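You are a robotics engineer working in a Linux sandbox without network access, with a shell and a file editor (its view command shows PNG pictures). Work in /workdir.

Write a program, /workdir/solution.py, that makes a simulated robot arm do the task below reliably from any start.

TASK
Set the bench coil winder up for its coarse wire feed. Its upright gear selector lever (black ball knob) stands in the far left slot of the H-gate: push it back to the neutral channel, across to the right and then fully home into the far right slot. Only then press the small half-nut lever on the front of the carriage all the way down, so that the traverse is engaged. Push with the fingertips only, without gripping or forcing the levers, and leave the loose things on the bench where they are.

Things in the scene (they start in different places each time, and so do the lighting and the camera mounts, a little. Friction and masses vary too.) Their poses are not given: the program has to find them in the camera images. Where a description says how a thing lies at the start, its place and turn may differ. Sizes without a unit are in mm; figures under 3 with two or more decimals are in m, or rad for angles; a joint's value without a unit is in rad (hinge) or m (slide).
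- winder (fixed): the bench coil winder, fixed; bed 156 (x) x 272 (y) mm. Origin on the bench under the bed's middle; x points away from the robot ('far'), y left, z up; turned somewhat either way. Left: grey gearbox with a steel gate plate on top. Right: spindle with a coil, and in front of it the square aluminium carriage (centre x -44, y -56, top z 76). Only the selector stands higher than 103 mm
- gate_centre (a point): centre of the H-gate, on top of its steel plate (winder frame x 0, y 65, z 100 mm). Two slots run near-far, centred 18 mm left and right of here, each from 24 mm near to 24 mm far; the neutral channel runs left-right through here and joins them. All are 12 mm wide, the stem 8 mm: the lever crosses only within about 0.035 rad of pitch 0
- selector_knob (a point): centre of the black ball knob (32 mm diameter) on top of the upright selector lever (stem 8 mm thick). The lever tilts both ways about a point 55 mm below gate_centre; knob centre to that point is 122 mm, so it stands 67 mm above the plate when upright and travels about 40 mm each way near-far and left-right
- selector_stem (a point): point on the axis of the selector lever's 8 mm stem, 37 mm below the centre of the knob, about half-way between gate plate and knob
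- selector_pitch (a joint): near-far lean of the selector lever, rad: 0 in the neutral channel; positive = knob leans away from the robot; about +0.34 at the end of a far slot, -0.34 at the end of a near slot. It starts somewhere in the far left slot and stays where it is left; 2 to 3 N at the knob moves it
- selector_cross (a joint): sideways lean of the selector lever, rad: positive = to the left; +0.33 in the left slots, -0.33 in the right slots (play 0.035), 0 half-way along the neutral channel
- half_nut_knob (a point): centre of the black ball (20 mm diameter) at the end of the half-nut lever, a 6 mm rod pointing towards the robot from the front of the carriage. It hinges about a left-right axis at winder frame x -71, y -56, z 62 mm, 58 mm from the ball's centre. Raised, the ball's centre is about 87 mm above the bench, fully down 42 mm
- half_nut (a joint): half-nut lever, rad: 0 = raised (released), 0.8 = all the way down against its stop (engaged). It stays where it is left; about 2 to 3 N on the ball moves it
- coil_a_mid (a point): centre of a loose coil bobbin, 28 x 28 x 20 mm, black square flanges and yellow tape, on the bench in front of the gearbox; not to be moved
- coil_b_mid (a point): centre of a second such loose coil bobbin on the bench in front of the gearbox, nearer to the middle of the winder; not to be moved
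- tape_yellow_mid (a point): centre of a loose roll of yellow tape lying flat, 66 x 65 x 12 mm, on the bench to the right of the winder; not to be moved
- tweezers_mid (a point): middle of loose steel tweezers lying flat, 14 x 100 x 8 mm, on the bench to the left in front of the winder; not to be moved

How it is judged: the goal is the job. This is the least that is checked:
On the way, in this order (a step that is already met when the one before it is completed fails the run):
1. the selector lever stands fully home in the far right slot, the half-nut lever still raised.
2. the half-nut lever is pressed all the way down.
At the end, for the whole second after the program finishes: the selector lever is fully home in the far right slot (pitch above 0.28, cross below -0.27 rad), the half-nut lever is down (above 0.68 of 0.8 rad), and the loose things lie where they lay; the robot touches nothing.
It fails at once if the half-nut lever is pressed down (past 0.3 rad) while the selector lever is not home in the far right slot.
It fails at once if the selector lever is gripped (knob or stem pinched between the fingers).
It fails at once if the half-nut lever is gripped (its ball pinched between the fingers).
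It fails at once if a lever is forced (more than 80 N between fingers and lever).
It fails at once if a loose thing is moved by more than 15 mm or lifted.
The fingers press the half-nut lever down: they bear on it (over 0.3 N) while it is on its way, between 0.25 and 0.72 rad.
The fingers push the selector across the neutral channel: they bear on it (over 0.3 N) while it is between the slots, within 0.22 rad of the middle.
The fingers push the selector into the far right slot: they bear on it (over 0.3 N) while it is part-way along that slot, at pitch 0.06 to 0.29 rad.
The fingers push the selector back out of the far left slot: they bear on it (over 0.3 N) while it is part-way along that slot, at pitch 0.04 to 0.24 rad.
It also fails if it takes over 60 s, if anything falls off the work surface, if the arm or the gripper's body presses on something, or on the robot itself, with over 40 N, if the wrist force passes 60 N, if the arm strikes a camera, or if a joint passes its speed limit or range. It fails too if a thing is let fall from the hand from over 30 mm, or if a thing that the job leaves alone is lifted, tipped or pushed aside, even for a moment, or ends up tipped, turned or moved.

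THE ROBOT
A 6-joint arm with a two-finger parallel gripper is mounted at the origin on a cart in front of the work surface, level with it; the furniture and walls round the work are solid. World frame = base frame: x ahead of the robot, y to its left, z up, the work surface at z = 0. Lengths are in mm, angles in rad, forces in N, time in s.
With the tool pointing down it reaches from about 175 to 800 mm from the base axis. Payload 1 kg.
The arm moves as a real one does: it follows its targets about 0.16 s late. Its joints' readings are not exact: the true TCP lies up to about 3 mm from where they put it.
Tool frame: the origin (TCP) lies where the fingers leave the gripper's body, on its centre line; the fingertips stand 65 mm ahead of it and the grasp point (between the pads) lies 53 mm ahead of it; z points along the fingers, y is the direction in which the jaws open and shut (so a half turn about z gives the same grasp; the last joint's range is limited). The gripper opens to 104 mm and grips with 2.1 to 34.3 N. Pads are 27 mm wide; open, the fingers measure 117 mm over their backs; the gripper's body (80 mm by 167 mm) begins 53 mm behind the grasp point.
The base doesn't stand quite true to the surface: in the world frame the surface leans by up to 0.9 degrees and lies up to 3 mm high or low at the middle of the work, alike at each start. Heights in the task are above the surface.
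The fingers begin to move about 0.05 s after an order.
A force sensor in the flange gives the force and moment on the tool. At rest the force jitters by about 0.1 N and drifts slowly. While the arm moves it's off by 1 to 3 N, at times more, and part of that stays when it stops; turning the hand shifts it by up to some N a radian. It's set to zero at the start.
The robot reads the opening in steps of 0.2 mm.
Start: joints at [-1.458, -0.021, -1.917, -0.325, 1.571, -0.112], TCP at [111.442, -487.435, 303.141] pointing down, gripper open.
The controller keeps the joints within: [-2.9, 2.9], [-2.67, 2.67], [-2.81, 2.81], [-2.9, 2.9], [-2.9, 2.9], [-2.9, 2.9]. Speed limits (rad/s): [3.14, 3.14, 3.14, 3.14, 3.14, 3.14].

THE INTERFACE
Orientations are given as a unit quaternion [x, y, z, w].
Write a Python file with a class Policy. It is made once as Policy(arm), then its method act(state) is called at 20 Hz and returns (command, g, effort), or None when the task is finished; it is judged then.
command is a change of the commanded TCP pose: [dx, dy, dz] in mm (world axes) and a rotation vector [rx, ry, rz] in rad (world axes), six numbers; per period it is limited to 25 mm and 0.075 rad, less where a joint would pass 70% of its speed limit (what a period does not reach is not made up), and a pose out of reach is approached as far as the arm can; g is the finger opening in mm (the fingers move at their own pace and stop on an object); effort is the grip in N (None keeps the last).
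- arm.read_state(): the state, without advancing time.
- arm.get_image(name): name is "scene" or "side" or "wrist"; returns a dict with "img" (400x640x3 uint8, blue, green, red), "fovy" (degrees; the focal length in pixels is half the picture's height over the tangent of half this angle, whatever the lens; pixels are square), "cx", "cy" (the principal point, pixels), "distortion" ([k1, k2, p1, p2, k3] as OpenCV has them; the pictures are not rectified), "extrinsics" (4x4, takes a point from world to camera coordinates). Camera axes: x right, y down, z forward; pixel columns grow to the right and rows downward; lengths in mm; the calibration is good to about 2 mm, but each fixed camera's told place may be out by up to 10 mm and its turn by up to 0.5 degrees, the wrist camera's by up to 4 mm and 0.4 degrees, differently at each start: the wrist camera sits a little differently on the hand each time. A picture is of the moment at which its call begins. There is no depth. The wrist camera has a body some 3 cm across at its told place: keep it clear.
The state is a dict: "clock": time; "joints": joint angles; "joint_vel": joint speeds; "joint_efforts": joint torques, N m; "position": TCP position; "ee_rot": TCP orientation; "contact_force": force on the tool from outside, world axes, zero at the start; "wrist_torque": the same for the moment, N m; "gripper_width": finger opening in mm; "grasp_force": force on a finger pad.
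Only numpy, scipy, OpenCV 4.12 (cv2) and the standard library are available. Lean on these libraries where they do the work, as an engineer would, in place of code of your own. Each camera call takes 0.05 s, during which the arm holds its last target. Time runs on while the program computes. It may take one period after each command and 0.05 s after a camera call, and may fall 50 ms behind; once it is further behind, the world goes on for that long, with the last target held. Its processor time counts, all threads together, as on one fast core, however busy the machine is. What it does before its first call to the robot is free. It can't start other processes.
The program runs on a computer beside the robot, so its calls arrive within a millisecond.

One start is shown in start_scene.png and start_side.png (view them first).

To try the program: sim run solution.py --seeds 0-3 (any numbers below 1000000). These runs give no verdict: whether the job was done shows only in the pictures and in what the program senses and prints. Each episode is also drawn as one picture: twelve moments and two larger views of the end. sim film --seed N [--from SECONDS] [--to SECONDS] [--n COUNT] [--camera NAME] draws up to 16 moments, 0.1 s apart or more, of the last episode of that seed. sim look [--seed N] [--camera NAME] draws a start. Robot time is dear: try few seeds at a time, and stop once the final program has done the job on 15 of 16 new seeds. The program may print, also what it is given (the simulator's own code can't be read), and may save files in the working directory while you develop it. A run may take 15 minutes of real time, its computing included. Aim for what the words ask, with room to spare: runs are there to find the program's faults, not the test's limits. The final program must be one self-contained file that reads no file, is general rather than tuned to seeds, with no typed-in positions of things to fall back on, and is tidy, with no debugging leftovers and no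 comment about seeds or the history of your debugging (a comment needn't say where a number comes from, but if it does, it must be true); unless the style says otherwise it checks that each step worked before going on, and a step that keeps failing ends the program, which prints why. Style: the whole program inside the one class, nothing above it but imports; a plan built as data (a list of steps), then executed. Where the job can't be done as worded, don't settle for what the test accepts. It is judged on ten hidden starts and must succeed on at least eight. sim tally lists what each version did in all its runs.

View /workdir/start_scene.png

View /workdir/start_side.png

```bash
cd /workdir; ls -la; sim --help; sim run --help; sim look --help; sim film --help; nproc
```

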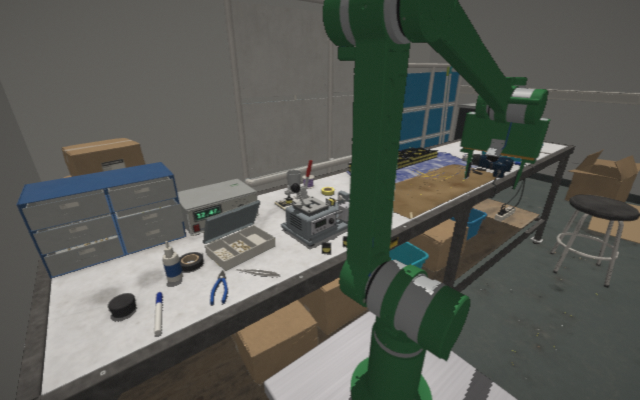

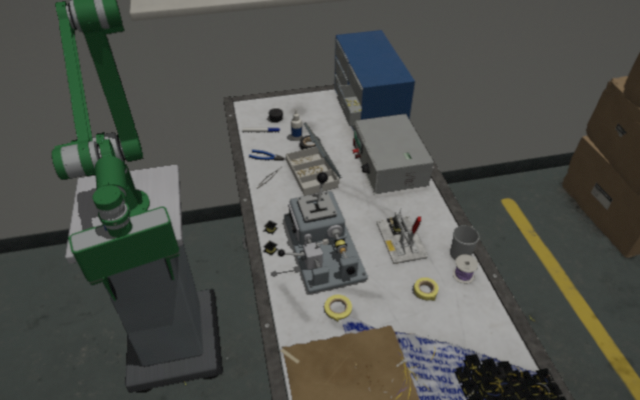

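```text
total 596
drwxr-xr-x  3 agent agent   4096 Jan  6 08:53 .
drwxr-xr-x 23 root  root    4096 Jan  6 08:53 ..
drwxr-xr-x  2 agent agent   4096 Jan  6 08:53 pics
-rw-r--r--  1 agent agent 316107 Jan  1  1970 start_scene.png
-rw-r--r--  1 agent agent 274655 Jan  1  1970 start_side.png
usage: sim [-h] {run,look,film,tally} ...

positional arguments:
  {run,look,film,tally}

options:
  -h, --help            show this help message and exit
usage: sim run [-h] [--seeds SEEDS] [--film] program

positional arguments:
  program

options:
  -h, --help     show this help message and exit
  --seeds SEEDS
  --film
usage: sim look [-h] [--seed SEED] [--camera CAMERA]

options:
  -h, --help       show this help message and exit
  --seed SEED
  --camera CAMERA
usage: sim film [-h] [--seed SEED] [--from START] [--to STOP] [--n N]
                [--camera CAMERA]

options:
  -h, --help       show this help message and exit
  --seed SEED
  --from START
  --to STOP
  --n N
  --camera CAMERA
4
```

```bash
cd /workdir; for s in 0 1 2; do sim look --seed $s; done; sim look --seed 0 --camera wrist; ls -la pics; python3 -c "import cv2,scipy;print(cv2.__version__,scipy.__version__)"
```

```text
picture: /workdir/pics/look_1.png
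picture: /workdir/pics/look_2.png
picture: /workdir/pics/look_3.png
picture: /workdir/pics/look_4.png
total 1200
drwxr-xr-x 2 agent agent   4096 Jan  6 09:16 .
drwxr-xr-x 3 agent agent   4096 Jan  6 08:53 ..
-rw-r--r-- 1 agent agent 309192 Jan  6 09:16 look_1.png
-rw-r--r-- 1 agent agent 314439 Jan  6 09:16 look_2.png
-rw-r--r-- 1 agent agent 320955 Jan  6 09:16 look_3.png
-rw-r--r-- 1 agent agent 266716 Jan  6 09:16 look_4.png
4.12.0 1.16.1
```

View /workdir/pics/look_1.png

View /workdir/pics/look_2.png

View /workdir/pics/look_4.png

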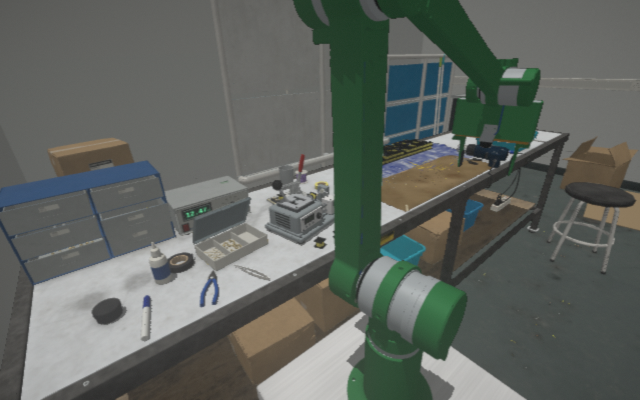

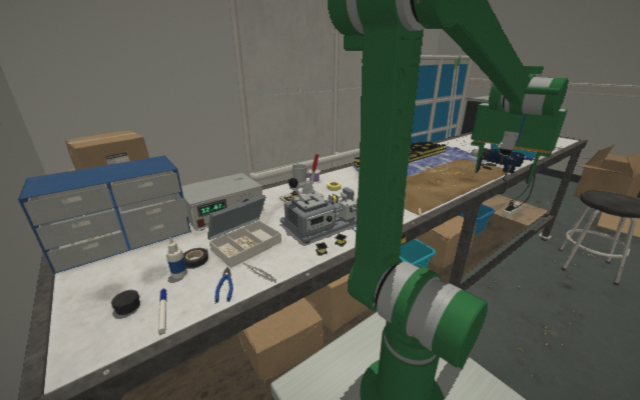

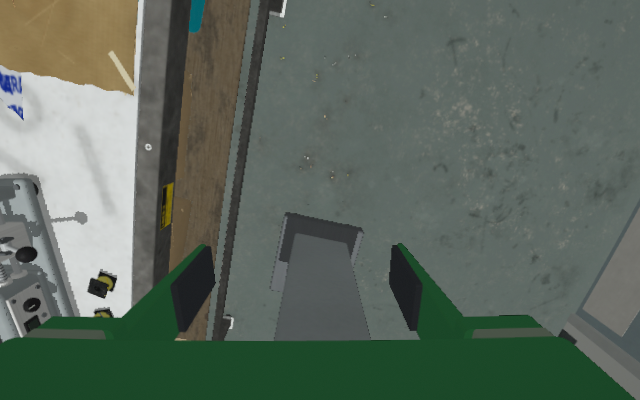

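```bash
cd /workdir; mkdir -p dev; cat > dev/p0.py <<'E'
import numpy as np, cv2, pickle
from scipy.spatial.transform import Rotation as R
np.set_printoptions(precision=3,suppress=True)
class Policy:
    def __init__(s,arm):
        s.arm=arm
    def act(s,st):
        print(st)
        T=np.eye(4);T[:3,:3]=R.from_quat(st['ee_rot']).as_matrix();T[:3,3]=st['position'];print(T)
        d={}
        for n in ['scene','side','wrist']:
            im=s.arm.get_image(n);d[n]=im
            print(n,{k:v for k,v in im.items() if k not in('img','extrinsics')});C=np.linalg.inv(im['extrinsics']);print(C)
        print(np.linalg.inv(T)@C)
        pickle.dump(d,open('dev/p0.pkl','wb'))
        return None
E
sim run dev/p0.py --seeds 0
```

```text
seed 0: ran (1.45 s)
  peaks (forces smoothed over 0.04 s; joint_speed as a share of its limit): {'wrist_N': 0.27, 'joint_speed': 0.0}
  printed:
    {'clock': 0.0, 'joints': array([-1.456, -0.019, -1.92 , -0.32 ,  1.573, -0.112]), 'joint_vel': array([ 0.   , -0.001,  0.003, -0.01 , -0.001, -0.   ]), 'joint_efforts': array([-0.064, -8.268,  9.133, -1.847, -0.03 ,  0.012]), 'position': array([ 112.533, -485.607,  299.707]), 'ee_rot': array([ 0.783, -0.623, -0.003, -0.004]), 'contact_force': array([0., 0., 0.]), 'wrist_torque': array([-0.   , -0.001,  0.001]), 'grasp_force': 0.0, 'gripper_width': 103.66799999999999}
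    [[   0.225   -0.974    0.001  112.533]
     [  -0.974   -0.225    0.01  -485.607]
     [  -0.01    -0.003   -1.     299.707]
     [   0.       0.       0.       1.   ]]
    scene {'fovy': 68.32645796779396, 'cx': 318.99299462948943, 'cy': 195.52853708374258, 'distortion': array([0.001, 0.   , 0.   , 0.   , 0.   ])}
    [[  -0.634   -0.307    0.71  -174.898]
     [  -0.772    0.297   -0.561  255.488]
     [  -0.039   -0.904   -0.425  500.729]
     [   0.       0.       0.       1.   ]]
    side {'fovy': 41.84354477873542, 'cx': 315.02286586678616, 'cy': 202.6607871717854, 'distortion': array([0.016, 0.   , 0.   , 0.   , 0.   ])}
    [[    0.977    -0.164     0.136   306.038]
     [   -0.212    -0.69      0.692 -1151.083]
     [   -0.019    -0.705    -0.709  1043.16 ]
     [    0.        0.        0.        1.   ]]
    wrist {'fovy': 71.57072506161882, 'cx': 317.8774924880883, 'cy': 205.66937484506852, 'distortion': array([-0.03,  0.  ,  0.  ,  0.  ,  0.  ])}
    [[  -0.974   -0.216   -0.065  119.477]
     [  -0.225    0.929    0.293 -564.675]
     [  -0.003    0.3     -0.954  382.032]
     [   0.       0.       0.       1.   ]]
    [[  0.001  -0.957  -0.291  77.779]
     [  1.      0.001  -0.     10.781]
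     [  0.     -0.291   0.957 -83.136]
     [  0.      0.      0.      1.   ]]
1 run
```

```bash
cd /workdir; cat > dev/p1.py <<'E'
import numpy as np, cv2, pickle,time
from scipy.spatial.transform import Rotation as R
np.set_printoptions(precision=3,suppress=True)
class Policy:
    def __init__(s,arm):
        s.arm=arm; s.g=s.run(); s.rec=[]
    def move(s,p,r,g=104,v=15):
        p=np.array(p,float)
        n=int(max(np.linalg.norm(p-s.p)/v,(r*s.r.inv()).magnitude()/0.05)*1.5)+1
        dp=p-s.p; dr=(r*s.r.inv()).as_rotvec()
        u=np.linspace(0,1,n+1);u=u*u*(3-2*u)
        for k in np.diff(u): yield (np.r_[dp*k,dr*k],g,10)
        s.p=p;s.r=r
        for k in range(10): yield (np.zeros(6),g,10)
    def snap(s,names=('wrist',)):
        print(s.st['clock'],s.st['position'],s.p,s.st['joints'],s.st['contact_force'])
        s.rec.append((s.st,{n:s.arm.get_image(n) for n in names}))
    def run(s):
        s.p=s.st['position'].copy();s.r=R.from_quat(s.st['ee_rot'])
        s.snap(('scene','side'))
        down=R.from_euler('x',np.pi)
        yield from s.move([330,-250,340],R.from_euler('z',-0.6)*down,0)
        yield from s.move([430,0,340],down,0)
        s.snap(('wrist','scene','side'))
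        yield from s.move([430,0,280],down,104)
        s.snap()
        yield from s.move([380,-60,280],down,104)
        s.snap()
        yield from s.move([380,60,280],down,0)
        s.snap(('wrist','scene','side'))
        pickle.dump(s.rec,open('dev/p1_%d.pkl'%time.time(),'wb'))
    def act(s,st):
        s.st=st
        return next(s.g,None)
E
python3 - <<'E'
import pickle,numpy as np
d=pickle.load(open('dev/p0.pkl','rb'))['side']
C=np.linalg.inv(d['extrinsics']);f=200/np.tan(np.radians(d['fovy']/2))
for u,v,z in[(322,178,155),(282,253,87),(320,205,100)]:
    r=C[:3,:3]@[(u-d['cx'])/f,(v-d['cy'])/f,1];print(C[:3,3]+r*(z-C[2,3])/r[2])
E
sim run dev/p1.py --seeds 0-1; ls dev pics
```

```text
[ 512.11879317 -202.5860869   155.        ]
[ 378.34813164 -363.08524126   87.        ]
[ 497.58436514 -241.29291208  100.        ]
seed 0: ran (8.7 s)
  peaks (forces smoothed over 0.04 s; joint_speed as a share of its limit): {'wrist_N': 1.55, 'joint_speed': 0.25}
  printed:
    0.0 [ 112.533 -485.607  299.707] [ 112.533 -485.607  299.707] [-1.456 -0.019 -1.92  -0.32   1.573 -0.112] [0. 0. 0.]
    4.1 [428.823  -1.893 343.386] [430.   0. 340.] [-0.134 -0.269 -2.019 -0.189  1.569 -0.132] [-6.424 -3.193 -0.163]
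    5.1 [429.13   -1.892 284.016] [430.   0. 280.] [-0.134 -0.216 -2.15  -0.374  1.569 -0.132] [-6.345 -2.992 -0.336]
    6.05 [379.214 -60.788 283.364] [380. -60. 280.] [-0.305 -0.367 -2.257 -0.33   1.572 -0.306] [-5.956 -2.801 -0.189]
    7.25 [378.735  58.069 283.249] [380.  60. 280.] [ 0.007 -0.369 -2.259 -0.328  1.568  0.01 ] [-6.295 -2.909 -0.544]
seed 1: ran (8.7 s)
  peaks (forces smoothed over 0.04 s; joint_speed as a share of its limit): {'wrist_N': 1.55, 'joint_speed': 0.25}
  printed:
    0.0 [ 112.535 -485.606  299.702] [ 112.535 -485.606  299.702] [-1.456 -0.019 -1.92  -0.32   1.573 -0.112] [0. 0. 0.]
    4.1 [428.819  -1.891 343.385] [430.   0. 340.] [-0.134 -0.269 -2.019 -0.189  1.569 -0.132] [ 0.675  5.014 -0.385]
    5.1 [429.127  -1.894 284.016] [430.   0. 280.] [-0.134 -0.216 -2.15  -0.374  1.569 -0.132] [1.434 4.651 0.61 ]
    6.05 [379.211 -60.787 283.369] [380. -60. 280.] [-0.305 -0.367 -2.257 -0.33   1.572 -0.306] [1.39  4.261 0.597]
    7.25 [378.734  58.065 283.259] [380.  60. 280.] [ 0.007 -0.369 -2.259 -0.328  1.568  0.01 ] [1.214 3.969 0.242]
seed 0 drawn, picture: /workdir/pics/film_3_0.png
seed 1 drawn, picture: /workdir/pics/film_3_1.png
2 run
dev:
p0.pkl
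p0.py
p1.py
p1_1799227040.pkl

pics:
film_3_0.png
film_3_1.png
look_1.png
look_2.png
look_3.png
look_4.png
```

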